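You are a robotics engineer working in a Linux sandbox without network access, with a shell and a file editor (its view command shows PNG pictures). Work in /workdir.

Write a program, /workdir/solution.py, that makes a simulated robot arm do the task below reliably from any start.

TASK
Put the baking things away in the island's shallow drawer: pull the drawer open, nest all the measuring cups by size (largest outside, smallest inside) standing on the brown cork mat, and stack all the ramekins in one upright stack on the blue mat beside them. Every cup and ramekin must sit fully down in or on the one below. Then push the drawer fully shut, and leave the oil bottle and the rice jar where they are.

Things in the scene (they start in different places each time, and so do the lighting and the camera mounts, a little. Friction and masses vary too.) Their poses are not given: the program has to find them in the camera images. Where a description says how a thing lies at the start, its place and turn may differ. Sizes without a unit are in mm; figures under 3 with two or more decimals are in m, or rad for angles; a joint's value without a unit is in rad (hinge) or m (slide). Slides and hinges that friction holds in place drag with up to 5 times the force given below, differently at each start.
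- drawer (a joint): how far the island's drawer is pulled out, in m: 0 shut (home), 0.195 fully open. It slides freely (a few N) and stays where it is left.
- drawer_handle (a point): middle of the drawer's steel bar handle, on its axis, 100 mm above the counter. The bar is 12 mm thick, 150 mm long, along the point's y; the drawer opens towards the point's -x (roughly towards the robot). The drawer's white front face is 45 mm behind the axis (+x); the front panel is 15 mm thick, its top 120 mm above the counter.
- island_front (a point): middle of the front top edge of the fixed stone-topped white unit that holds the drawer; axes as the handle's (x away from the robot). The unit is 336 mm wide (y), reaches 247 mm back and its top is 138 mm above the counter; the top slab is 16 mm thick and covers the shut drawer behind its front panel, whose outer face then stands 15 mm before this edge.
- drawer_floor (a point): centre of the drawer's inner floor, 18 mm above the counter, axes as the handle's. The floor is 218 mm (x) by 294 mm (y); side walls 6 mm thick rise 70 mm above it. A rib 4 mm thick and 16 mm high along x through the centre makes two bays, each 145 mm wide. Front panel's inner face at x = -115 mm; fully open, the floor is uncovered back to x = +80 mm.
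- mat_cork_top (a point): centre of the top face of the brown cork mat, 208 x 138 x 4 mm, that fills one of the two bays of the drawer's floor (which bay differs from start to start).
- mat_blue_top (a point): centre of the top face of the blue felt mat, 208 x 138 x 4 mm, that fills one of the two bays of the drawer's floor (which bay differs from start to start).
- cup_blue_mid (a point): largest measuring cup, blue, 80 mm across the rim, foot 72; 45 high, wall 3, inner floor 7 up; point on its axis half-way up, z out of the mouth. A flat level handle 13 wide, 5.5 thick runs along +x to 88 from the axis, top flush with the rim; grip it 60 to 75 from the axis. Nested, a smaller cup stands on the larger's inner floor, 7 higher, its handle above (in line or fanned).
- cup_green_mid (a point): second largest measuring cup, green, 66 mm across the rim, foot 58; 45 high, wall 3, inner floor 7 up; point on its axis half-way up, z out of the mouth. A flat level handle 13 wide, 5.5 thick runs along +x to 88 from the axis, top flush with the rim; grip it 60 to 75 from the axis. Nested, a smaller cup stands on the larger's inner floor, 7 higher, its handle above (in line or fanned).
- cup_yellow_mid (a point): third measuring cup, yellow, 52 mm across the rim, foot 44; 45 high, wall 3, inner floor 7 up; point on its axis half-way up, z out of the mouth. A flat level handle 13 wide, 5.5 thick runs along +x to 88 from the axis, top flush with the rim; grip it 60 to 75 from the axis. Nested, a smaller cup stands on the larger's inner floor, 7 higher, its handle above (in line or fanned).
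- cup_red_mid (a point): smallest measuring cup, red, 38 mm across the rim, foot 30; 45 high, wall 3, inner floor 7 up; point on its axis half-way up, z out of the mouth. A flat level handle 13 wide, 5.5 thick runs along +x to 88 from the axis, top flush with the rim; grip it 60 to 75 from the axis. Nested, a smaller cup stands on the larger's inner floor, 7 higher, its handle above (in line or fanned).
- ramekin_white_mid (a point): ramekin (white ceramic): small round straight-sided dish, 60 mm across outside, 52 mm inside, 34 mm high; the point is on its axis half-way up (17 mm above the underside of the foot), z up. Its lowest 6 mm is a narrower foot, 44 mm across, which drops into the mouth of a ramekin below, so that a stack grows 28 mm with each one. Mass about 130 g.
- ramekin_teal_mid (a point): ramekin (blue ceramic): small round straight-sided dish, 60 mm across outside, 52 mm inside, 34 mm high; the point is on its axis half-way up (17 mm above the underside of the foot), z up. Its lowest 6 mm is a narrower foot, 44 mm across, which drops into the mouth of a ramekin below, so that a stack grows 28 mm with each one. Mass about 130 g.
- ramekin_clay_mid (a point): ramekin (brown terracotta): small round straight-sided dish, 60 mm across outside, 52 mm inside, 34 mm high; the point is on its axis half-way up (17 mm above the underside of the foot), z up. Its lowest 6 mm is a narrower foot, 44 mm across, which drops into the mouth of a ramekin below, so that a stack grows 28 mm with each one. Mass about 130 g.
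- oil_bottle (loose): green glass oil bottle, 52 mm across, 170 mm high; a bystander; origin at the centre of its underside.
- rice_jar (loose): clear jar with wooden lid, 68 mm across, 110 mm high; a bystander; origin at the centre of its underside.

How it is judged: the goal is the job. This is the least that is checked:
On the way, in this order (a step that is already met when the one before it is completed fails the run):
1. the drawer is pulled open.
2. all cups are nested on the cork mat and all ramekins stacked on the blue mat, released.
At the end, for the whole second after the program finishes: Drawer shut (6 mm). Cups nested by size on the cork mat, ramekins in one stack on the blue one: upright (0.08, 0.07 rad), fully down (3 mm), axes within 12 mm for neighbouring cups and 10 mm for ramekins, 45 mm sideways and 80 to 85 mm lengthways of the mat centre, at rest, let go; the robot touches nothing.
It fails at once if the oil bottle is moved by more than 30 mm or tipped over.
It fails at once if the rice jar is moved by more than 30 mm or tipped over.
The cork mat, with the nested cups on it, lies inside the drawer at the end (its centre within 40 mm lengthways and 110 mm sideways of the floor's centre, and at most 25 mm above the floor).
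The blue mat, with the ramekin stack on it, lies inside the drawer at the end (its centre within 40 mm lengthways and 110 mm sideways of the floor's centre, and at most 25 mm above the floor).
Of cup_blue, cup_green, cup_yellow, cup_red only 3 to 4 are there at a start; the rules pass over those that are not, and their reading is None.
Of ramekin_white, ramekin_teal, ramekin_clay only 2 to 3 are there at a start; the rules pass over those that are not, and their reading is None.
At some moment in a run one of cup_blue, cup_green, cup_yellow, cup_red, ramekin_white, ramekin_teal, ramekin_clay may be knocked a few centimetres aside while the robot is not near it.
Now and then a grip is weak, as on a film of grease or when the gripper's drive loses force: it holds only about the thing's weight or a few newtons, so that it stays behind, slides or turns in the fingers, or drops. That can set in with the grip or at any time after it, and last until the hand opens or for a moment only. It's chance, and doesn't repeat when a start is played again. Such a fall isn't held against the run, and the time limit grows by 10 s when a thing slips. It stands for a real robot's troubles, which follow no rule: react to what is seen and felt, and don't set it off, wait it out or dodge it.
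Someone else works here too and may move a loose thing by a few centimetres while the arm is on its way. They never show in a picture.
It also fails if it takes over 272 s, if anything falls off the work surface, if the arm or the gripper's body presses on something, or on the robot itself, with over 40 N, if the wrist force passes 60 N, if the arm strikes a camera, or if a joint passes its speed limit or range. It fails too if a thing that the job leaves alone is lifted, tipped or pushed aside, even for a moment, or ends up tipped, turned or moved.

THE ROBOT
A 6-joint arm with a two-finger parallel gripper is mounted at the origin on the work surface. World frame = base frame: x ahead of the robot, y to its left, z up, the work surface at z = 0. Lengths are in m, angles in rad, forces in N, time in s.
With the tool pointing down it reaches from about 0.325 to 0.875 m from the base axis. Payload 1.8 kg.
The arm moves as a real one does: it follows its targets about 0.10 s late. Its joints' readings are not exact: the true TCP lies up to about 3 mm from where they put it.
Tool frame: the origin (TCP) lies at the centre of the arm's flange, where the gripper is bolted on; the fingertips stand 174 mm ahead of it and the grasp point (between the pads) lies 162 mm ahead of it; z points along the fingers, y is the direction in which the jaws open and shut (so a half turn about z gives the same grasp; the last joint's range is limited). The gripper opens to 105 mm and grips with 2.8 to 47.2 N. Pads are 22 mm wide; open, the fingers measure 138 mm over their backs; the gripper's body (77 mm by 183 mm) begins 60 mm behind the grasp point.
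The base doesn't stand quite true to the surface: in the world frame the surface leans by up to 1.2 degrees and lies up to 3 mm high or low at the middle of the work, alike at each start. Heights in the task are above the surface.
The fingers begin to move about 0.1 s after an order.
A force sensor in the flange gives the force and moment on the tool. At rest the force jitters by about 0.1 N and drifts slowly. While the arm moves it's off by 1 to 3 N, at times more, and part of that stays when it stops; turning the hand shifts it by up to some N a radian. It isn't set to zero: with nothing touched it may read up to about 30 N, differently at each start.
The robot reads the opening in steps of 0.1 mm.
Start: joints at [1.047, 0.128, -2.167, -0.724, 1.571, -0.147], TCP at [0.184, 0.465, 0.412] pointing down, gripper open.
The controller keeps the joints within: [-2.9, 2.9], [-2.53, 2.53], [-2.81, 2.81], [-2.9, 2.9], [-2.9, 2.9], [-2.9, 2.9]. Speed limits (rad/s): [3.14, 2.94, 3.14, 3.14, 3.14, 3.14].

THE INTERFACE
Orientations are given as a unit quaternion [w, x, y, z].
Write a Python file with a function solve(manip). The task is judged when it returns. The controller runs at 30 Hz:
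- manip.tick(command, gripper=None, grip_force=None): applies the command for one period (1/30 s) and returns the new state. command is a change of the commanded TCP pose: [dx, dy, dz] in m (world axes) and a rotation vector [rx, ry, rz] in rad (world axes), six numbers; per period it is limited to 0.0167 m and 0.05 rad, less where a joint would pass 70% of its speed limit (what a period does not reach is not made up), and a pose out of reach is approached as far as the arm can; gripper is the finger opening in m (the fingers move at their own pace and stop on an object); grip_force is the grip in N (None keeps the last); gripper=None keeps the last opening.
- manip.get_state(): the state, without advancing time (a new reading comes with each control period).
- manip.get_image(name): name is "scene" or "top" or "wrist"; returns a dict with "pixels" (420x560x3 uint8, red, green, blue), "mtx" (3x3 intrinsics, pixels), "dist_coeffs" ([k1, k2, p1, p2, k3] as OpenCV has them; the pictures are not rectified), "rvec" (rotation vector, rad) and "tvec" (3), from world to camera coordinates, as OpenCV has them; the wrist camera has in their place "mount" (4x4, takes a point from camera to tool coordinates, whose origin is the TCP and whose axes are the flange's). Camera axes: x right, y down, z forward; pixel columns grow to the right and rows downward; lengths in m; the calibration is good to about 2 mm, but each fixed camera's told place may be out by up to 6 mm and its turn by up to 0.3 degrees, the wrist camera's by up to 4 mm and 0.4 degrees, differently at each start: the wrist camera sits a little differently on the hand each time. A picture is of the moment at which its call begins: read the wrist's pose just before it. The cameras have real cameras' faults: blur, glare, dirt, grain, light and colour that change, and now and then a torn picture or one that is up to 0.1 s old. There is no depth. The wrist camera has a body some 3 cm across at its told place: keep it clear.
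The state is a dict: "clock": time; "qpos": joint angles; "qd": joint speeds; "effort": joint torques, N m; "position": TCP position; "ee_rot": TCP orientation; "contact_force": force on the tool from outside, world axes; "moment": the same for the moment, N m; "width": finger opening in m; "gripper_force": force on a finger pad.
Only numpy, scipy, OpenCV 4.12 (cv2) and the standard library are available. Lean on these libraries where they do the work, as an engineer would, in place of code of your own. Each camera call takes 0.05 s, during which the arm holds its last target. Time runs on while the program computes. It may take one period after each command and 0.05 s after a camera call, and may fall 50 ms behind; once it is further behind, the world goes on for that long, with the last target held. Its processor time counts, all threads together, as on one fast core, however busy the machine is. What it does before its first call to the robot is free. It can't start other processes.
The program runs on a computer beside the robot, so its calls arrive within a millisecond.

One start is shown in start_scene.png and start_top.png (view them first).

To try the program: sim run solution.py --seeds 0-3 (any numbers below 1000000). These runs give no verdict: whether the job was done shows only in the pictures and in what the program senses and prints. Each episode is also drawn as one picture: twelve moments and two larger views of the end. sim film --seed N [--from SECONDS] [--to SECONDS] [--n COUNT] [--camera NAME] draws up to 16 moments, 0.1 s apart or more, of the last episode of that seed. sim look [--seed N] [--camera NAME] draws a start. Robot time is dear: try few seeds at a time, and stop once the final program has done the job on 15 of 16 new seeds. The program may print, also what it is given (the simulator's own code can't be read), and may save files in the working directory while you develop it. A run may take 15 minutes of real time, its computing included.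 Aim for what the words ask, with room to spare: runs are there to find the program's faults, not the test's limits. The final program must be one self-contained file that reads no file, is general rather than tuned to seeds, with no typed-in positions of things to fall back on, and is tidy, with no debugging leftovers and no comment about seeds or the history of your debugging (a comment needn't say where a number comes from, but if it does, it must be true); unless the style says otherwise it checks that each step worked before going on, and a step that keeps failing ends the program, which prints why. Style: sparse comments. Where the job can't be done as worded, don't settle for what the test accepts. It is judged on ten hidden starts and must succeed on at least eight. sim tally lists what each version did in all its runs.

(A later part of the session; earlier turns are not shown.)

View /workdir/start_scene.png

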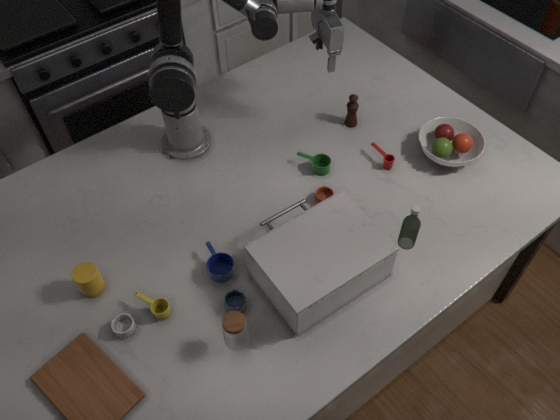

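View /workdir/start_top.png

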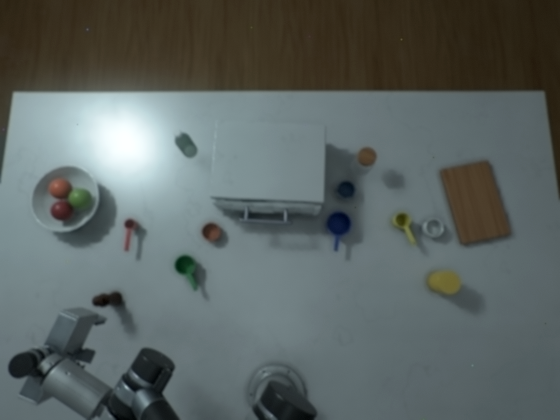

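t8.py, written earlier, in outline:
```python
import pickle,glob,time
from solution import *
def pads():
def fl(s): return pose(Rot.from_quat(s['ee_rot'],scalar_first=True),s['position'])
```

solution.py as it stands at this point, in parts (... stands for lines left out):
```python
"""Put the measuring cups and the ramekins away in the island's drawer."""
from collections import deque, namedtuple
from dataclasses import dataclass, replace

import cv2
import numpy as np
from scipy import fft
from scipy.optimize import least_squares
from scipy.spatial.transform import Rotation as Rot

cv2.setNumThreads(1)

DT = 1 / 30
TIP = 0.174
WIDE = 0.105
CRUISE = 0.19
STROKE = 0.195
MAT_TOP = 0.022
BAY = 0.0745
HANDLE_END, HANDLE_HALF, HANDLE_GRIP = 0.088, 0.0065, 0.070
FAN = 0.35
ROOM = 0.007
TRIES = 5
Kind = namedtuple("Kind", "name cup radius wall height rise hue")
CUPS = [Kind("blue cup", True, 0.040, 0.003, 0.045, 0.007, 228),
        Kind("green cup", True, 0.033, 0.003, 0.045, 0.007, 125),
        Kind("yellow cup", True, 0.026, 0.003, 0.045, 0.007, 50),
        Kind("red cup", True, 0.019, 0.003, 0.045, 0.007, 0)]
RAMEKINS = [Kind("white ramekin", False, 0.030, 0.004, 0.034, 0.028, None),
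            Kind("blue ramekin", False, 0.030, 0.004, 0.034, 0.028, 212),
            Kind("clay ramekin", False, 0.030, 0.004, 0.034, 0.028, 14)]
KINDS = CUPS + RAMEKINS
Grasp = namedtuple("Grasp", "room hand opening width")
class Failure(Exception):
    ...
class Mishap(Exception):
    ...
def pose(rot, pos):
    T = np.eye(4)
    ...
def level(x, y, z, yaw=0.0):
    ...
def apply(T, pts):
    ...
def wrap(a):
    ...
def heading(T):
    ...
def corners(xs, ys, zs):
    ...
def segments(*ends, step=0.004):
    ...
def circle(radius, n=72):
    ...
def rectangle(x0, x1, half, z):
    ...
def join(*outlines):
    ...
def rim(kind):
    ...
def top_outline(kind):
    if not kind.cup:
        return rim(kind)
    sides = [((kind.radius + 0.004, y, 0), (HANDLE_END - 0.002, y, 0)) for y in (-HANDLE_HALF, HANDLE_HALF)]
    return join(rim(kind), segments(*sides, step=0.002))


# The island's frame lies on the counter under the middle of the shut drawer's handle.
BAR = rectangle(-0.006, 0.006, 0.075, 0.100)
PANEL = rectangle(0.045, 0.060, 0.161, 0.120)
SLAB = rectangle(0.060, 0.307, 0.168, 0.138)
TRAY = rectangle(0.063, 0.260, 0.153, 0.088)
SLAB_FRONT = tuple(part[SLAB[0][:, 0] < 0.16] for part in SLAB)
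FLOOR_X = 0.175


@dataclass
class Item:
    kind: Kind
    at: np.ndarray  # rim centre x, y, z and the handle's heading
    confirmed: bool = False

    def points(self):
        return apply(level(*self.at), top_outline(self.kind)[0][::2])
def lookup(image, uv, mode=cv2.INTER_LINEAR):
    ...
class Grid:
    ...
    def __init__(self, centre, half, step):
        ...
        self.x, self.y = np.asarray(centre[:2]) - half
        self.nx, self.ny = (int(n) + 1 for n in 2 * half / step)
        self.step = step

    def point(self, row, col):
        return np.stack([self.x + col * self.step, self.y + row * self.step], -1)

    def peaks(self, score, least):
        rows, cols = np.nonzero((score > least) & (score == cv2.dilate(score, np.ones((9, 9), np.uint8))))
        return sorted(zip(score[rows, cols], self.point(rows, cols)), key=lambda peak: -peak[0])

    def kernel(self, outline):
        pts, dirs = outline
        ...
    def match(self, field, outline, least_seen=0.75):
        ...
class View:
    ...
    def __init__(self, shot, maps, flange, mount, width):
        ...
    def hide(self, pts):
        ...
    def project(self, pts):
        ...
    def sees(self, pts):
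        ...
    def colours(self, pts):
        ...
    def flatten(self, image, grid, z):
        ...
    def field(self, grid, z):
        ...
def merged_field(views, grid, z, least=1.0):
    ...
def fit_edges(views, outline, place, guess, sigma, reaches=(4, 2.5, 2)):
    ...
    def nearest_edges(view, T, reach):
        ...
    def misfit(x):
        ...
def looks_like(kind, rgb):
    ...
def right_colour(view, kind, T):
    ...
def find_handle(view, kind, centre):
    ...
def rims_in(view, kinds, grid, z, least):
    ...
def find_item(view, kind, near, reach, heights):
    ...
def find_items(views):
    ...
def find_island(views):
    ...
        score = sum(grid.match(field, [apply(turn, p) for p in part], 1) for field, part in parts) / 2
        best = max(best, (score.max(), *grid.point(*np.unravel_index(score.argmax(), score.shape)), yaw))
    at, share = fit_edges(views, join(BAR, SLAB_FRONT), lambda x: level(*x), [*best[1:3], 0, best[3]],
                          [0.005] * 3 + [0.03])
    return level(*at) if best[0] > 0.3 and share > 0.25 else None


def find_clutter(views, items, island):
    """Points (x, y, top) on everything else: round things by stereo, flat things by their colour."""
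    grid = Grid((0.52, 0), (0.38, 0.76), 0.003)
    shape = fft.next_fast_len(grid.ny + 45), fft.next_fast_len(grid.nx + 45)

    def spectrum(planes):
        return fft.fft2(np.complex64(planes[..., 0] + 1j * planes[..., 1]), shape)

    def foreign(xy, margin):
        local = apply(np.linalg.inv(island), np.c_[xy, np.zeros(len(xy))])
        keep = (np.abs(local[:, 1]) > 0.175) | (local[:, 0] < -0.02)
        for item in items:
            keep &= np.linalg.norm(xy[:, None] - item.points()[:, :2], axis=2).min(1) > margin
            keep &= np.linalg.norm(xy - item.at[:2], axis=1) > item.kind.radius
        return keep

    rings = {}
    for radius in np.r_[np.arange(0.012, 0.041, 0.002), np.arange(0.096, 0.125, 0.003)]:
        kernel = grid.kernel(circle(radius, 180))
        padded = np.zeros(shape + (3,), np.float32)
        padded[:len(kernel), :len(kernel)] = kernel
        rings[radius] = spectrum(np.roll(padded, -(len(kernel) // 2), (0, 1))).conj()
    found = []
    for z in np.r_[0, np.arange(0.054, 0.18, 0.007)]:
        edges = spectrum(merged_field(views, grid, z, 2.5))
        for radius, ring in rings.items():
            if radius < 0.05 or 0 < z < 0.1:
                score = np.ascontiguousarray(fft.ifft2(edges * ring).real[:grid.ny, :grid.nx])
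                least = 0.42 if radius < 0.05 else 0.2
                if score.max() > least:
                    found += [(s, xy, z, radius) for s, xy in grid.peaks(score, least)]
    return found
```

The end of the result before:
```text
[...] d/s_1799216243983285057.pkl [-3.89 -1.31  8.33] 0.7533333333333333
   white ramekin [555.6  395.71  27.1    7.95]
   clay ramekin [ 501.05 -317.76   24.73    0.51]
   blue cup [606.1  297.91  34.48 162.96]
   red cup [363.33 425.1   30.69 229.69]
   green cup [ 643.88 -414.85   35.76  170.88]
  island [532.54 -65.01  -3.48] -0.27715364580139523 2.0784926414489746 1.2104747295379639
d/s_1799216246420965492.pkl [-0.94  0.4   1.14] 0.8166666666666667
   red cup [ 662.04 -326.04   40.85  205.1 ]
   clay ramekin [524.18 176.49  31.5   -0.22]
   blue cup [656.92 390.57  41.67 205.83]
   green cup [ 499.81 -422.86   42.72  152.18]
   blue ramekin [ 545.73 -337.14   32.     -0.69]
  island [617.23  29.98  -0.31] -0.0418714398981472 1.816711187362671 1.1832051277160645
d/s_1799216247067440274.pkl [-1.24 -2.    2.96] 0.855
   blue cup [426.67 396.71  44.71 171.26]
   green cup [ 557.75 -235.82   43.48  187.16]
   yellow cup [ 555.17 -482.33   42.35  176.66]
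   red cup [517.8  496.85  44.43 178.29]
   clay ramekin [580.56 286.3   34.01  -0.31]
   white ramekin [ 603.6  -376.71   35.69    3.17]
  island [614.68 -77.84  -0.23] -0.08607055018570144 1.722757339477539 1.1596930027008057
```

```bash
cd /workdir; cat > t9.py <<'E'
from t8 import *
out=[]
for f in sorted(glob.glob('d/q_*.pkl'))+sorted(glob.glob('d/s_*.pkl'))[:6]:
    o,V=load(f); t=time.time()
    g=Grid((.52,0),(.38,.76),.004); H=np.zeros((g.ny,g.nx)); M=[]
    for v in V:
        rgb=cv2.blur(v.rgb,(3,3)); r,gr,b=cv2.split(rgb); hi=cv2.max(cv2.max(r,gr),b); lo=cv2.min(cv2.min(r,gr),b)
        bg=cv2.morphologyEx(hi,cv2.MORPH_CLOSE,np.ones((71,71),np.uint8))
        col=(hi-lo)>.25*hi+.02
        M.append(np.dstack([col,col|(hi<.62*bg),v.valid]).astype('uint8')*v.valid[...,None])
    for z in np.arange(.01,.18,.01):
        a=sum(v.flatten(m,g,z) for v,m in zip(V,M)); n=a[...,2]; k=a[...,1 if z>.055 else 0]
        H[cv2.morphologyEx(np.uint8((n>=2)&(k>=.8*n)),cv2.MORPH_OPEN,np.ones((3,3)))>0]=z
    print(time.time()-t)
    h=cv2.applyColorMap(np.uint8(H.T[::-1,::-1]/.18*255),cv2.COLORMAP_JET)
    sh=o['top'];v=View(sh,cv2.initUndistortRectifyMap(sh['mtx'],sh['dist_coeffs'],None,sh['mtx'],(560,420),cv2.CV_32FC1),np.eye(4),np.linalg.inv(pose(Rot.from_rotvec(sh['rvec']),sh['tvec'])),None)
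    out.append(np.hstack([h,np.clip(v.flatten(v.rgb,g,.03)*200,0,255).astype('uint8').transpose(1,0,2)[::-1,::-1,::-1]]))
cv2.imwrite('pics/m.png',np.vstack([np.hstack(out[i:i+2]) for i in range(0,8,2)]))
E
python3 t9.py >/dev/null
```

View /workdir/pics/m.png

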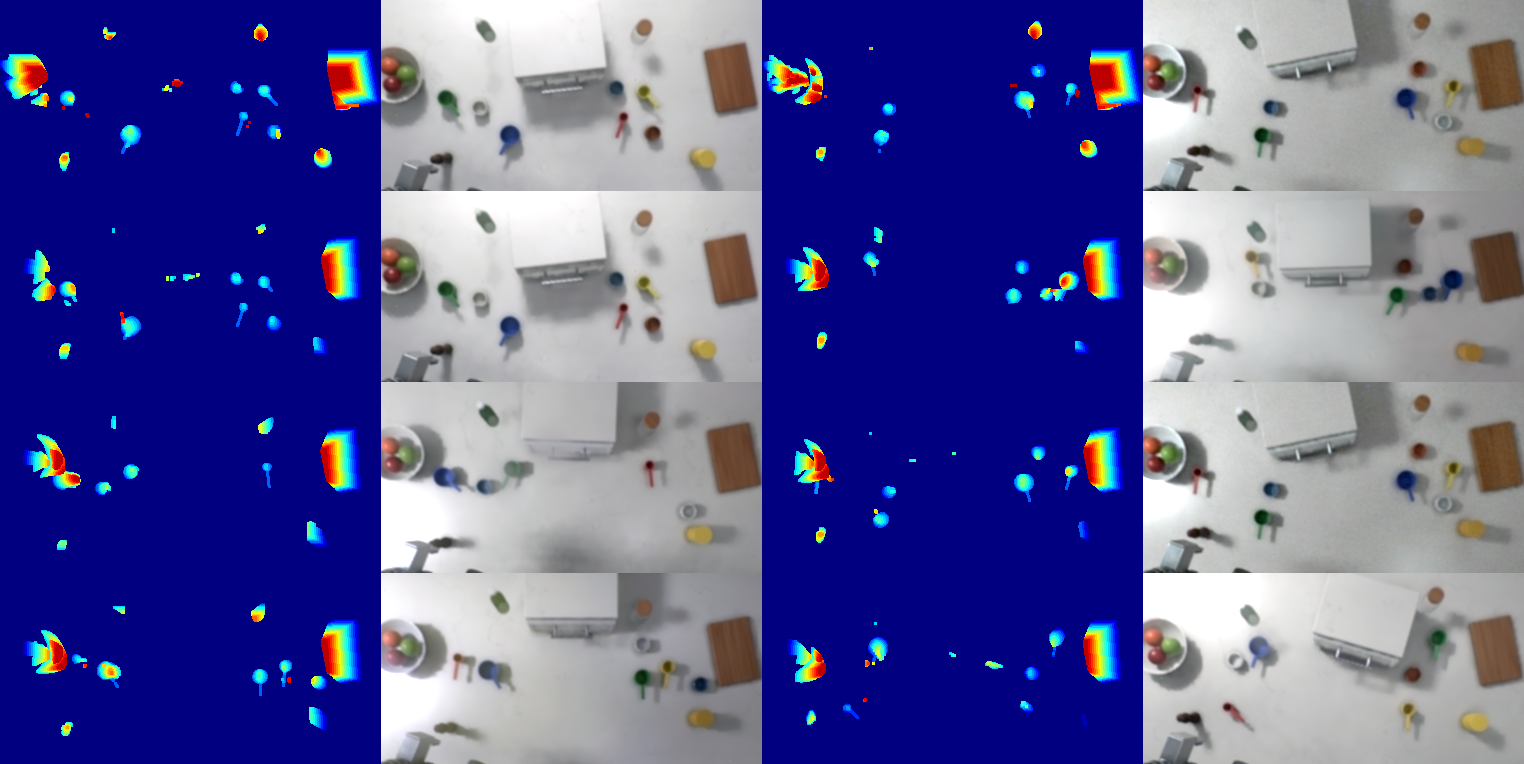

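```bash
cd /workdir; python3 - <<'E'
s=open('solution.py').read()
s=s[:s.index('def find_clutter')].replace("from scipy import fft\n","")
s+='''def find_clutter(views, items, island):
    """Points (x, y, top) on everything else: flat things by colour, round things by their edges in stereo."""
    grid = Grid((0.52, 0), (0.38, 0.76), 0.004)

    def foreign(xy, margin):
        local = apply(np.linalg.inv(island), np.c_[xy, np.zeros(len(xy))])
        keep = (np.abs(local[:, 1]) > 0.175) | (local[:, 0] < -0.02)
        for item in items:
            keep &= np.linalg.norm(xy[:, None] - item.points()[:, :2], axis=2).min(1) > margin
            keep &= np.linalg.norm(xy - item.at[:2], axis=1) > item.kind.radius
        return keep

    masks = []
    for view in views:
        rgb = cv2.blur(view.rgb, (3, 3))
        high, low = np.maximum.reduce(cv2.split(rgb)), np.minimum.reduce(cv2.split(rgb))
        coloured = high - low > 0.25 * high + 0.02
        dark = high < 0.8 * cv2.morphologyEx(high, cv2.MORPH_CLOSE, np.ones((71, 71), np.uint8))
        masks.append(cv2.merge([view.valid * coloured, view.valid * (coloured | dark), view.valid]))

    def share(channel, heights):
        votes = sum(np.float32(view.flatten(mask, grid, z)) for view, mask in zip(views, masks) for z in heights)
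        return votes[..., channel] / np.maximum(votes[..., 2], 1)

    def rings(heights, radii, least, where=1):
        best, shape = np.zeros((grid.ny, grid.nx), np.float32), np.zeros((grid.ny, grid.nx, 2))
        for z in heights:
            field = merged_field(views, grid, z, 2.5)
            for radius in radii:
                score = grid.match(field, circle(radius, 180)) * where
                shape[score > best] = z, radius
                best = np.maximum(best, score)
        return [(xy, *shape[grid.cell(xy)]) for _, xy in grid.peaks(best, least) if foreign(xy[None], 0.015)[0]]

    def post(xy, top, radius):
        return apply(level(*xy, top), join(circle(radius, int(radius * 1200)), circle(radius / 2, 12))[0])

    flat = cv2.morphologyEx(np.uint8(share(0, [0.01]) > 0.8), cv2.MORPH_OPEN, np.ones((3, 3), np.uint8))
    xy = grid.point(*2 * np.array(np.nonzero(flat[::2, ::2])))
    xy = xy[foreign(xy, 0.014)]
    jars = rings(np.arange(0.054, 0.13, 0.008), np.arange(0.028, 0.041, 0.003), 0.45)
    bowls = rings(np.arange(0.05, 0.09, 0.009), np.arange(0.096, 0.125, 0.004), 0.3)
    slim = rings([0], (0.019, 0.022, 0.025, 0.028), 0.3, share(1, np.arange(0.02, 0.11, 0.02)) > 0.8)
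    slim = [(c, 0.17, 0.028) for c, _, _ in slim if all(np.linalg.norm(c - o) > r + 0.01 for o, _, r in jars + bowls)]
    return np.vstack([np.c_[xy, np.full(len(xy), 0.025)]] + [post(c, z + 0.008, r + 0.003) for c, z, r in jars + bowls]
                     + [post(*p) for p in slim])


def true_mount(shots, maps):
    """The wrist camera's mount, corrected by where the pads of the open hand show in the pictures."""
    mount = shots[0]["mount"].copy()
    view = View(dict(shots[0], pixels=np.median([shot["pixels"] for shot in shots], 0)), maps, np.eye(4), mount, None)
    pads = []
    for side in (-1, 1):
        y = side * WIDE / 2
        pads += [((0.0097, y + side * 0.001, 0.1717), (0.0097, y + side * 0.008, 0.1717)),
                 ((-0.0113, y, 0.132), (-0.0113, y, 0.169)),
                 ((-0.0113, y + side * 0.001, 0.1287), (-0.0113, y + side * 0.007, 0.1287))]
    pads = segments(*pads, step=0.001)
    grey = cv2.log(view.rgb.mean(2) + 0.15)
    edges = cv2.GaussianBlur(cv2.magnitude(cv2.Sobel(grey, -1, 1, 0), cv2.Sobel(grey, -1, 0, 1)), (0, 0), 1)
    shifts = corners(*[np.linspace(-0.005, 0.005, 11)] * 3)
    coarse = shifts[np.sqrt(lookup(edges, view.project(pads[0] - shifts[:, None]))).mean(1).argmax()]
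    shift, share = fit_edges([view], pads, lambda x: level(*-x), coarse, 0.002, (3, 2))
    if share > 0.5:
        mount[:3, 3] += shift
    return mount


# ---------------------------------------------------------------- the arm

def hand_pose(hand):
    """Flange pose for a hand (fingertips' x, y, z, yaw, pitch, roll); zero pitch and roll point down."""
    rot = Rot.from_euler("ZYX", [hand[3], hand[4], hand[5] + np.pi])
    return pose(rot, hand[:3] - rot.apply([0, 0, TIP]))


def upright(x, y, z, yaw):
    return np.array([x, y, z, yaw, 0.0, 0.0])


class Arm:
    def __init__(self, manip):
        self.manip = manip
        self.state = manip.get_state()
        self.sent = self.flange()
        self.hand = self.actual()
        self.trim = np.zeros(6)
        self.past = deque([self.hand] * 12, 12)
        self.forces = deque([self.state["contact_force"]] * 10, 10)

    def flange(self):
        return pose(Rot.from_quat(self.state["ee_rot"], scalar_first=True), self.state["position"])

    def actual(self):
        T = self.flange()
        yaw, pitch, roll = Rot.from_matrix(T[:3, :3]).as_euler("ZYX")
        azimuth = self.state["qpos"][0]
        return np.r_[apply(T, [0, 0, TIP]), azimuth + wrap(yaw - azimuth), pitch, wrap(roll - np.pi)]

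    def tick(self, steer=(), **grip):
        """One period. Along the steered axes the servo's standing error is trimmed away, once they are still."""
        self.past.append(self.hand.copy())
        error = self.hand - self.actual()
        for axis in steer:
            if abs(self.past[-5][axis] - self.hand[axis]) < 2e-4:
                self.trim[axis] += 0.15 * error[axis]
        T = hand_pose(self.hand + self.trim)
        turn = Rot.from_matrix(T[:3, :3] @ self.sent[:3, :3].T).as_rotvec()
        self.state = self.manip.tick(np.r_[T[:3, 3] - self.sent[:3, 3], turn], **grip)
        self.sent = T
        self.forces.append(self.state["contact_force"])

    def wait(self, seconds):
        for _ in range(round(seconds / DT)):
            self.tick()

    def move(self, goal, speed=0.45, stop=None, steer=()):
        """Straight move. Returns False if stop() cut it short."""
        start, step = self.hand, np.array(goal, float) - self.hand
        way = np.linalg.norm(step[:3]) + TIP * np.linalg.norm(step[4:])
        if way + 0.1 * abs(step[3]) < 2e-4:
            return True
        nearest = min(np.linalg.norm((start + u * step)[:2]) for u in np.linspace(0, 1, 7))
        speed = min(speed, max(0.17, 1.75 * (nearest - 0.2)))  # the folded arm's joints turn fast
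        n = int(max(1.57 * way / speed, 1.57 * abs(step[3]) / 1.4, 1.5 * np.sqrt(way), 0.12) / DT) + 1
        for i in range(1, n + 1):
            self.hand = start + step * (1 - np.cos(np.pi * i / n)) / 2
            self.tick(steer)
            if stop and stop():
                return False
        return True

    def lift(self, z, **options):
        return self.move(np.r_[self.hand[:2], z, self.hand[3:]], steer=(0, 1, 3, 4, 5), **options)

    def settle(self, tolerance=0.0005):
        for i in range(30):
            self.tick(range(6))
            error = self.hand - self.actual()
            if i > 3 and np.abs(error[:3]).max() < tolerance and np.abs(error[3:]).max() < 8 * tolerance:
                return

    def still(self):
        """Wait until a late picture would show the same as a fresh one."""
        recent = deque(maxlen=4)
        for _ in range(20):
            self.tick()
            recent.append(self.actual())
            if len(recent) == 4 and np.abs((recent[-1] - recent[0]) * [1, 1, 1, 0.3, 0.3, 0.3]).max() < 0.0009:
                return

    def jolt(self, direction):
        """Recent rise of the force that resists motion along a direction."""
        return (np.median(list(self.forces)[:6], 0) - self.forces[-1]) @ direction

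    def feel(self, direction, distance, speed, force):
        """Creep until something resists, then take the load off. Returns the hand at the touch, or None."""
        start = self.hand
        steer = (0, 1, 3, 4, 5) if direction[2] else ()
        for gone in np.r_[np.arange(0, distance, speed * DT), [distance] * 4]:
            self.hand = start + gone * np.r_[direction, 0, 0, 0]
            self.tick(steer)
            if self.jolt(direction) > force:
                touch = self.actual()
                self.hand = self.hand + ((touch - self.hand)[:3] @ direction - 0.0003) * np.r_[direction, 0, 0, 0]
                self.wait(0.1)
                return touch
        return None

    def jaws(self, opening, force=None):
        self.tick(gripper=opening, grip_force=force)
        widths = deque(maxlen=3)
        for i in range(40):
            self.tick()
            widths.append(self.state["width"])
            if abs(widths[-1] - opening) < 0.0015 or i > 6 and np.ptp(widths) < 0.0002:
                break
        return self.state["width"]


# ---------------------------------------------------------------- clearance

def hand_boxes(opening):
    """Fingers, body and camera as (x0, x1, y0, y1, underside) about the fingertips of an upright hand."""
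    y = opening / 2
    return np.array([(-0.011, 0.011, y, y + 0.0165, 0), (-0.011, 0.011, -y - 0.0165, -y, 0),
                     (-0.0385, 0.0385, -0.0915, 0.0915, 0.072), (0.03, 0.105, -0.032, 0.012, 0.132)])


def gaps(hand, boxes, obstacles):
    """Level and vertical gap between each box and each obstacle column (x, y, top)."""
    x, y, top = ((obstacles - hand[:3]) @ level(0, 0, 0, hand[3])[:3, :3]).T
    x0, x1, y0, y1, under = boxes.T[:, :, None]
    return np.hypot(np.clip(x, x0, x1) - x, np.clip(y, y0, y1) - y), under - top


def room(hand, boxes, obstacles):
    beside, above = gaps(hand, boxes, obstacles[np.abs(obstacles[:, :2] - hand[:2]).max(1) < 0.15])
    return np.where(beside > 0, np.hypot(beside, np.maximum(above, 0)), above).min(initial=0.03)


def safe_height(start, goal, boxes, obstacles):
    """Lowest fingertip height at which the boxes pass everything between two hands."""
    height = 0.0
    for hand in np.linspace(start, goal, int(np.abs((goal - start)[:4] * [1, 1, 0, 0.1]).max() / 0.012) + 2):
        beside, above = gaps(hand, boxes, obstacles[np.abs(obstacles[:, :2] - hand[:2]).max(1) < 0.17])
        height = max(height, hand[2] + 0.014 - above[beside < 0.008].min(initial=1))
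    return height


def turnable(hand):
    """The hand with its yaw counted from the arm's azimuth, or None if the last joint cannot get there."""
    azimuth = np.arctan2(hand[1], hand[0])
    off = wrap(hand[3] - azimuth)
    return upright(*hand[:3], azimuth + off) if abs(off) < 2.3 and 0.33 < np.hypot(*hand[:2]) < 0.86 else None


def hand_for(at, held):
    """The hand that puts an item, held at a pose relative to the fingertips, at a pose."""
    yaw = at[3] - held[3]
    return upright(*(at[:3] - apply(level(0, 0, 0, yaw), held[:3])), yaw)


def best_grasp(item, obstacles, by_body=False):
    """The roomiest grasp: a cup by its handle, anything round its body if by_body is set."""
    kind, at = item.kind, item.at
    options = []
    if kind.cup:
        options += [(hand_for(at, [along, 0, 0.0105, np.pi]), opening, 2 * HANDLE_HALF, cost + extra)
                    for along, cost in ((HANDLE_GRIP, 0), (0.062, 0.002), (0.075, 0.002))
                    for opening, extra in ((0.034, 0), (0.023, 0.002))]
    if by_body or not kind.cup:
        azimuth = np.arctan2(at[1], at[0])
        options += [(upright(*at[:2], at[2] - 0.021, azimuth + off), 2 * kind.radius + play, 2 * kind.radius,
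                     0.003 * abs(off) + extra + 0.012 * kind.cup)
                    for off in np.radians(np.arange(-120, 121, 7.5)) for play, extra in ((0.018, 0), (0.010, 0.003))
                    if not kind.cup or abs(np.cos(azimuth + off - at[3])) > 0.8]
    best = (-np.inf, Grasp(-1.0, None, None, None))
    for hand, opening, width, cost in options:
        hand = turnable(hand)
        if hand is not None:
            clear = room(hand, hand_boxes(opening), obstacles)
            merit = min(clear, 0.02) - cost * (1 if clear > ROOM else 0.1) + (clear > ROOM)
            if merit > best[0]:
                best = (merit, Grasp(clear, hand, opening, width))
    return best[1]


# ---------------------------------------------------------------- the job

class Job:
    def __init__(self, manip):
        self.manip = manip
        self.arm = Arm(manip)
        shot = manip.get_image("wrist")
        self.maps = cv2.initUndistortRectifyMap(shot["mtx"], shot["dist_coeffs"], None, shot["mtx"],
                                                shot["pixels"].shape[1::-1], cv2.CV_32FC1)
        self.mount = self.island = self.clutter = self.cork_side = None
        self.opened = 0.0
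        self.loose = {}
        self.stacks = {True: [], False: []}  # by Kind.cup, bottom first

    def say(self, text):
        print(f"{self.arm.state['clock']:6.1f} s  {text}")

    # -- looking

    def shoot(self):
        self.arm.state = self.manip.get_state()
        return self.arm.flange(), self.arm.state["width"], self.manip.get_image("wrist")

    def look(self):
        self.arm.still()
        flange, width, shot = self.shoot()
        return View(shot, self.maps, flange, self.mount, width)

    def sweep(self):
        """Pictures of the whole work area, taken from a zigzag above it."""
        self.arm.tick(gripper=WIDE)
        self.arm.lift(max(self.arm.hand[2], CRUISE))
        stops = [(0.28, 0.5), (0.44, 0.52), (0.66, 0.36), (0.34, 0.30), (0.58, 0.15)]
        stops += [(0.41, 0)] + [(x, -y) for x, y in reversed(stops)]
        taken = []
        for x, y in stops if self.arm.hand[1] > 0 else stops[::-1]:
            self.arm.move([x, y, 0.34, 0, -0.2, 0])
            self.arm.still()
            taken.append(self.shoot())
        if self.mount is None:
            self.mount = true_mount([shot for _, _, shot in taken], self.maps)
        return [View(shot, self.maps, flange, self.mount, width) for flange, width, shot in taken]

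    def survey(self):
        for _ in range(2):
            views = self.sweep()
            self.island, self.loose = find_island(views), find_items(views)
            cups = sum(kind.cup for kind in self.loose)
            if self.island is not None and cups >= 3 and len(self.loose) - cups >= 2:
                self.clutter = find_clutter(views, self.loose.values(), self.island)
                return self.say("found " + ", ".join(kind.name for kind in self.loose))
        raise Failure("cannot find the island, three cups and two ramekins")

    def sight(self, item, reach):
        """Look for an item near where it was last seen and update its pose."""
        for _ in range(2):
            at = find_item(self.look(), item.kind, item.at, reach, item.at[2] + np.array([0, -0.007, 0.007]))
            if at is not None:
                item.at, item.confirmed = at, True
                return True
        return False

    def look_down_on(self, at, yaw, height):
        """Bring the camera straight above a point."""
        self.arm.tick(gripper=WIDE)
        self.travel(hand_for(np.r_[at[:2], height, yaw], [self.mount[0, 3], -self.mount[1, 3], 0, 0]))

    # -- moving about

    def drawer(self, opened=None):
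        return self.island @ level(-(self.opened if opened is None else opened), 0, 0)

    def obstacles(self, but=None, opened=None):
        items = [*self.loose.values(), *self.stacks[True], *self.stacks[False]]
        return np.vstack([self.clutter, apply(self.island, SLAB[0]),
                          apply(self.drawer(opened), join(BAR, PANEL, TRAY)[0])]
                         + [item.points() for item in items if item is not but])

    def travel(self, goal):
        """Move the empty hand: up, across and down."""
        arm = self.arm
        height = max(safe_height(arm.hand, goal, hand_boxes(WIDE), self.obstacles()),
                     CRUISE if np.linalg.norm((goal - arm.hand)[:2]) > 0.12 else 0)
        arm.lift(max(arm.hand[2], height))
        arm.move(np.r_[goal[:2], max(goal[2], height), goal[3:]])
        arm.lift(goal[2])

    # -- the drawer

    def bar_hand(self, opened, z=0.088):
        """The hand round the bar. It leans as the drawer comes out, to stay within reach."""
        return np.r_[apply(self.drawer(opened), [0, 0, z]), heading(self.island) + np.pi / 2, 0,
                     0.22 * np.clip(opened / STROKE, 0, 1)]

    def measure_drawer(self):
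        """Read from a picture how far the drawer is out. Returns that picture."""
        front = apply(self.drawer(), [0.06 + 0.3 * self.opened, 0, 0])
        self.look_down_on(front, heading(self.island), 0.24)
        for _ in range(3):
            view = self.look()
            grid = Grid(apply(self.island, [-0.1, 0, 0]), 0.32, 0.002)
            outs = np.arange(-0.004, STROKE + 0.006, 0.001)
            cells = grid.cell(apply(self.island, corners(-outs, (0,), (0,))))
            turn = level(0, 0, 0, heading(self.island))
            score = sum(grid.match(view.field(grid, part[0][0, 2] + self.island[2, 3]),
                                   [apply(turn, p) for p in part])[cells] for part in (BAR, PANEL))
            out, share = fit_edges([view], join(BAR, PANEL), lambda x: self.drawer(x[0]), [outs[score.argmax()]], 0.002)
            if score.max() > 0.5 and share > 0.25:
                self.opened = out[0]
                return view
        raise Failure("cannot see the drawer's handle")

    def slide_drawer(self, goal):
        """Move the drawer to one of its stops. The jaws only cage the bar, so that the stiff arm cannot bind it."""
        arm, sense = self.arm, 1 if goal else -1
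        along = -sense * self.island[:3, 0]
        arm.tick(gripper=0.038, grip_force=45)
        self.travel(self.bar_hand(self.opened, 0.15))
        arm.lift(self.bar_hand(self.opened)[2], speed=0.15)
        arm.settle(0.001)
        arm.jaws(0.016)
        rest = arm.state["contact_force"]
        near = goal - sense * 0.005
        if sense * (near - self.opened) < 0 or arm.move(
                self.bar_hand(near), 0.13, stop=lambda: np.linalg.norm(arm.state["contact_force"] - rest) > 35):
            arm.wait(0.1)
            arm.feel(along, 0.016, 0.009, 9)
        reached = (self.island[:3, 3] - arm.actual()[:3]) @ self.island[:3, 0]
        self.opened = float(np.clip(reached - sense * 0.002, 0, STROKE))
        arm.move(self.bar_hand(self.opened))
        arm.jaws(0.038)
        arm.lift(0.15)

    def set_drawer(self, goal):
        for _ in range(3):
            self.slide_drawer(goal)
            view = self.measure_drawer()
            self.say(f"drawer is {1000 * self.opened:.0f} mm out")
            if abs(self.opened - goal) < (0.008 if goal else 0.003):
                return view
        raise Failure("the drawer does not " + ("open" if goal else "shut"))

    def open_drawer(self):
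        for _ in range(3 * len(KINDS)):
            blocked = [item for item in self.loose.values() if not self.well_placed(item)]
            if not blocked:
                break
            item = max(blocked, key=lambda i: best_grasp(i, self.obstacles(i), True).room)
            self.attempt(self.shift, item)
        view = self.set_drawer(STROKE)
        if self.cork_side is None:
            warmth = []
            for y in (-BAY, BAY):
                patch = corners(FLOOR_X + np.linspace(-0.08, 0, 9), y + np.linspace(-0.04, 0.04, 9), (MAT_TOP,))
                red, _, blue = np.median(view.colours(apply(self.drawer(), patch)), 0)
                warmth.append((red - blue) / (red + blue + 0.01))
            if abs(warmth[1] - warmth[0]) < 0.15:
                raise Failure("cannot tell the cork mat from the blue one")
            self.cork_side = np.sign(warmth[1] - warmth[0])

    # -- handling

    def in_drawer_path(self, item, margin):
        x, y, _ = apply(np.linalg.inv(self.island), item.points()).T
        return np.any((x > 0.045 - STROKE - margin) & (x < 0.06) & (np.abs(y) < 0.161 + margin))

    def well_placed(self, item):
        """Whether the drawer can open past the item and leave room to pick it up in its turn."""
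        later = {kind: i for kind, i in self.loose.items() if kind.cup and item.kind.cup and kind.radius < item.kind.radius}
        loose, self.loose = self.loose, later
        obstacles = self.obstacles(opened=STROKE)
        self.loose = loose
        return not self.in_drawer_path(item, 0.005) and best_grasp(item, obstacles).room > ROOM

    def pick(self, item, by_body):
        """Grip an item and raise it a little. Returns the grasp."""
        arm = self.arm

        def plan():
            grasp = best_grasp(item, self.obstacles(item), by_body)
            if grasp.room < 0.002:
                raise Mishap(f"no room to grip the {item.kind.name}")
            return grasp

        grasp = plan()
        arm.tick(gripper=WIDE)
        self.travel(np.r_[grasp.hand[:2], CRUISE, grasp.hand[3:]])
        if not self.sight(item, 0.07):
            self.search(item)
            raise Mishap(f"the {item.kind.name} was not where it had been")
        for _ in range(4):
            grasp, before = plan(), item.at
            arm.tick(gripper=grasp.opening if item.kind.cup else WIDE)
            above = np.r_[grasp.hand[:2], item.at[2] + 0.03, grasp.hand[3:]]
            if not item.kind.cup:
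                above[2] = max(above[2], safe_height(above, above, hand_boxes(WIDE), self.obstacles()))
            self.travel(above)
            if not self.sight(item, 0.03):
                raise Mishap(f"lost sight of the {item.kind.name}")
            if np.abs(item.at - before)[:2].max() < 0.004:
                break
        grasp = plan()
        arm.jaws(grasp.opening)
        self.travel_near(np.r_[grasp.hand[:2], item.at[2] + 0.012, grasp.hand[3:]], grasp.opening)
        arm.settle(0.0012)
        if not arm.lift(grasp.hand[2], speed=0.07, stop=lambda: arm.jolt([0, 0, -1]) > 6):
            arm.hand[2] += 0.01
            raise Mishap(f"the fingers met something beside the {item.kind.name}")
        arm.settle()
        width = arm.jaws(0, 35 if grasp.width < 0.02 else 15)
        if not -0.007 < width - grasp.width < 0.003:
            self.let_go(grasp)
            raise Mishap(f"missed the {item.kind.name}")
        return grasp._replace(width=width)

    def travel_near(self, goal, opening):
        arm = self.arm
        height = max(goal[2], safe_height(arm.hand, goal, hand_boxes(opening), self.obstacles()) - 0.008)
        arm.lift(max(arm.hand[2], height))
        arm.move(np.r_[goal[:2], max(goal[2], height), goal[3:]])
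        arm.lift(goal[2])

    def let_go(self, grasp):
        self.arm.jaws(grasp.width + 0.010)
        self.arm.lift(self.arm.hand[2] + 0.035)

    def in_hand(self, item, held):
        """The item's pose relative to the fingertips, if it still sits about as it did; else None."""
        for _ in range(2):
            flange, width, shot = self.shoot()
            view = View(shot, self.maps, hand_pose(np.zeros(6)), self.mount, width)
            at = find_item(view, item.kind, held, 0.008, [held[2], held[2] - 0.005])
            if at is not None and abs(at[2] - held[2]) < 0.004:
                at[3] = held[3] + wrap(at[3] - held[3]) * item.kind.cup
                return at
        return None

    def carry(self, item, grasp, targets):
        """Take the gripped item to the first pose that targets(held) names and set it down there."""
        arm, kind = self.arm, item.kind
        hand = arm.actual()
        held = np.r_[apply(np.linalg.inv(level(*hand[:4])), item.at[:3]), item.at[3] - hand[3]]

        def slipping():
            return abs(arm.state["width"] - grasp.width) > 0.0012

        def check(moved):
            now = self.in_hand(item, held) if moved and not slipping() else None
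            if now is None:
                self.rescue(item, grasp, held)
                raise Mishap(f"the {kind.name} slipped")
            return now

        moved = arm.lift(arm.hand[2] + 0.014, speed=0.1, stop=slipping)
        arm.wait(0.15)
        held = check(moved)
        seat, entry = targets(held)
        goal = turnable(hand_for(seat, held))
        outline = apply(level(*held), top_outline(kind)[0])
        boxes = np.vstack([hand_boxes(grasp.width),
                           (outline[:, 0].min(), outline[:, 0].max(), outline[:, 1].min(), outline[:, 1].max(),
                            held[2] - kind.height)])
        height = max(safe_height(arm.hand, goal, boxes, self.obstacles(item)), arm.hand[2], goal[2] + entry + 0.012)
        if height > arm.hand[2] + 0.01:
            held = check(arm.lift(height, stop=slipping))
        held = check(arm.move(np.r_[goal[:2], height, goal[3:]], stop=slipping))
        goal = turnable(hand_for(seat, held))
        held = check(arm.move(goal + [0, 0, entry + 0.008, 0, 0, 0], 0.2, stop=slipping))
        goal = turnable(hand_for(seat, held))
        arm.move(goal + [0, 0, entry + 0.005, 0, 0, 0])
        arm.settle()
        down, touch = np.array([0, 0, -1.0]), None
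        if entry > 0.02:
            touch = arm.feel(down, entry, 0.035, 2.5)
        if touch is None:
            touch = arm.feel(down, arm.hand[2] - goal[2] + 0.005, 0.011, 2.2)
        self.debug = (None if touch is None else touch[2] - goal[2], held)
        if touch is None or touch[2] - goal[2] > 0.004:
            self.say(f"odd landing {self.debug}")
        item.at = np.r_[apply(level(*arm.actual()[:4]), held[:3]), arm.hand[3] + held[3]]
        self.let_go(grasp)

    def rescue(self, item, grasp, held):
        self.say(f"RESCUE width {self.arm.state['width']} was {grasp.width} force {self.arm.state['gripper_force']}")
        for _ in range(6):
            self.shoot()
            self.arm.wait(0.2)
        raise Failure("slip")

    def search(self, item):
        raise Failure("lost " + item.kind.name)

    def free_spot(self, item, held):
        """The nearest place on the counter that is out of the drawer's way and easy to pick from."""
        now, later = self.obstacles(item), self.obstacles(item, STROKE)
        spots = corners(np.arange(0.2, 0.69, 0.015), np.arange(-0.54, 0.55, 0.015), (item.at[2],))
        spots = spots[(np.hypot(*spots.T[:2]) > 0.37) & (np.hypot(*spots.T[:2]) < 0.74)]
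        spots = spots[np.abs(apply(np.linalg.inv(self.island), spots)[:, 1]) > 0.2]
        for spot in spots[np.argsort(np.linalg.norm(spots - item.at[:3], axis=1))]:
            close = later[np.abs(later[:, :2] - spot[:2]).max(1) < 0.24]
            if np.linalg.norm(close[:, :2] - spot[:2], axis=1).min(initial=1) < item.kind.radius + 0.022:
                continue
            facing = np.arctan2(spot[1], spot[0]) + np.pi
            for yaw in (facing, facing - 0.5, facing + 0.5) if item.kind.cup else (item.at[3], facing + held[3]):
                there = replace(item, at=np.r_[spot, yaw])
                hand = turnable(hand_for(there.at, held))
                if (hand is not None and not self.in_drawer_path(there, 0.02)
                        and room(hand, hand_boxes(self.arm.state["width"] + 0.014), now) > 0.012
                        and np.linalg.norm(there.points()[:, None, :2] - close[:, :2], axis=2).min(initial=1) > 0.022
                        and best_grasp(there, close).room > 0.018):
                    return there.at, 0.0
        raise Failure(f"no free place for the {item.kind.name}")

    def shift(self, item):
        self.carry(item, self.pick(item, True), lambda held: self.free_spot(item, held))
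        self.say(f"moved the {item.kind.name} out of the way {self.debug}")

    def seat(self, item, held):
        """Where the item belongs in the drawer, and how deep it sinks into the one below."""
        kind, yaw = item.kind, heading(self.island)
        stack = self.stacks[kind.cup]
        if stack:
            centre, entry = stack[-1].at[:3] + [0, 0, kind.rise], kind.height - kind.rise
        else:
            x, y = (0.018, self.cork_side * BAY) if kind.cup else (-0.012, -self.cork_side * BAY)
            centre, entry = apply(self.drawer(), [FLOOR_X + x, y, MAT_TOP + kind.height]), 0.0
        if not kind.cup:
            return np.r_[centre, yaw + held[3]], entry
        # Handles fan out to alternate sides, so that the fingers pass the one below.
        side = -np.sign(wrap(stack[-1].at[3] - yaw - np.pi)) if stack else 1
        return np.r_[centre, yaw + np.pi + side * FAN], entry

    def stow(self, item):
        kind, stack = item.kind, self.stacks[item.kind.cup]
        self.carry(item, self.pick(item, False), lambda held: self.seat(item, held))
        felt = item.at
        self.look_down_on(felt, self.arm.hand[3], max(felt[2] + 0.045, 0.12))
        if not self.sight(item, 0.02):
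            raise Failure(f"cannot see the {kind.name} in the drawer")
        self.say(f"{kind.name} is put away; seen-felt {np.round(1000 * (item.at - felt), 1)}"
                 f" below {np.round(1000 * (item.at - stack[-1].at), 1) if stack else None} {self.debug}")
        item.at[2] = felt[2]
        stack.append(self.loose.pop(kind))

    def attempt(self, step, item):
        try:
            step(item)
        except Mishap as mishap:
            self.say(mishap)
            item.mishaps += 1
            if item.mishaps >= TRIES:
                raise Failure(f"gave up on the {item.kind.name}: {mishap}") from None

    def next_item(self):
        cups = [self.loose[kind] for kind in CUPS if kind in self.loose]
        ready = [item for kind, item in self.loose.items() if not kind.cup] + cups[:1]
        return max(ready, key=lambda item: min(best_grasp(item, self.obstacles(item)).room, 0.012))

    def run(self):
        self.survey()
        self.open_drawer()
        while self.loose:
            self.attempt(self.stow, self.next_item())
        self.set_drawer(0.0)
        self.say("done")


def solve(manip):
    try:
        Job(manip).run()
    except Failure as failure:
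        print(f"stopped: {failure}")
'''
s=s.replace('''    def peaks(self''','''    def cell(self, pts):
        return tuple(np.int32((pts[..., i] - origin) / self.step + 0.5) for i, origin in ((1, self.y), (0, self.x)))

    def peaks(self''').replace("    confirmed: bool = False\n","    confirmed: bool = False\n    mishaps: int = 0\n").replace("@dataclass\n","@dataclass(eq=False)\n")
open('solution.py','w').write(s)
E
cat > mkdev.sh <<'E'
cat solution.py > dev.py
cat >> dev.py <<'X'

import pickle, time, traceback
_solve=solve
def solve(manip):
    np.set_printoptions(precision=4,suppress=True,linewidth=200)
    class M:
        def __init__(s): s.log=[]; s.shots=[]
        def tick(s,*a,**k):
            st=manip.tick(*a,**k); s.log.append(st); return st
        def get_state(s): return manip.get_state()
        def get_image(s,n):
            st=manip.get_state(); im=manip.get_image(n); s.shots.append((st,im)); return im
    m=M(); job=Job(m)
    try: job.run()
    except Failure as f: print('stopped:',f)
    except Exception: traceback.print_exc(file=__import__('sys').stdout)
    name='d/r_%d.pkl'%(time.time_ns()//1000%10**10); print(name)
    pickle.dump(dict(log=m.log,shots=m.shots,mount=job.mount,island=job.island,clutter=job.clutter),open(name,'wb'))
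X
E
cat > t10.py <<'E'
from t8 import *
out=[]
for f in sorted(glob.glob('d/q_*.pkl'))+sorted(glob.glob('d/s_*.pkl')):
    o,V=load(f); vs=[v[1] for v in o['views'] if len(v)==2 or v[2]=='survey']; sh=vs[0]
    maps=cv2.initUndistortRectifyMap(sh['mtx'],sh['dist_coeffs'],None,sh['mtx'],(560,420),cv2.CV_32FC1)
    print('   ',(true_mount(vs,maps)-sh['mount'])[:3,3]*1000)
    if len(out)>=4: continue
    it=find_items(V); I=find_island(V); t=time.time(); C=find_clutter(V,it.values(),I); print(time.time()-t,len(C))
    g=Grid((.52,0),(.38,.76),.002); sh=o['top'];v=View(sh,cv2.initUndistortRectifyMap(sh['mtx'],sh['dist_coeffs'],None,sh['mtx'],(560,420),cv2.CV_32FC1),np.eye(4),np.linalg.inv(pose(Rot.from_rotvec(sh['rvec']),sh['tvec'])),None)
    im=np.clip(v.flatten(v.rgb,g,.0)*200,0,255).astype('uint8')[...,::-1].copy()
    for p in C:
        r,c=g.cell(p); cv2.circle(im,(int(c),int(r)),1,cv2.applyColorMap(np.uint8([[p[2]/.18*255]]),cv2.COLORMAP_JET)[0,0].tolist(),-1)
    out.append(im.transpose(1,0,2)[::-1,::-1])
cv2.imwrite('pics/m.png',np.vstack([np.hstack(out[i:i+2]) for i in range(0,4,2)]))
E
python3 t10.py
```

View /workdir/pics/m.png

```text
d/q_1799216791642058414.pkl [0.93 2.25 0.6 ] 0.8916666666666667
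    [1.   2.24 0.58]
2.1862990856170654 1559
d/q_1799216792168053063.pkl [ 2.04 -1.02 -0.25] 0.8566666666666667
    [ 2.05 -1.05 -0.25]
2.690178871154785 1461
d/s_1799216204102366485.pkl [0.57 2.16 0.92] 0.89
    [0.58 2.15 0.82]
2.578770875930786 1426
d/s_1799216204563287527.pkl [-1.52 -0.72  1.99] 0.87
    [-1.62 -0.8   2.17]
1.8907408714294434 1499
d/s_1799216205027289579.pkl [ 0.87 -1.87  1.01] 0.8783333333333333
    [ 0.89 -1.84  0.89]
d/s_1799216207271180066.pkl [ 1.69 -1.05 -0.  ] 0.86
    [ 1.7  -1.06  0.01]
d/s_1799216242346585515.pkl [-1.84 -0.8  -2.76] 0.8216666666666667
    [-1.84 -0.81 -2.89]
d/s_1799216243983285057.pkl [-3.89 -1.31  8.33] 0.7533333333333333
    [-3.99 -1.38 -1.11]
d/s_1799216246420965492.pkl [-0.94  0.4   1.14] 0.8166666666666667
    [-0.94  0.42  1.16]
d/s_1799216247067440274.pkl [-1.24 -2.    2.96] 0.855
    [-1.23 -2.01  2.94]
```

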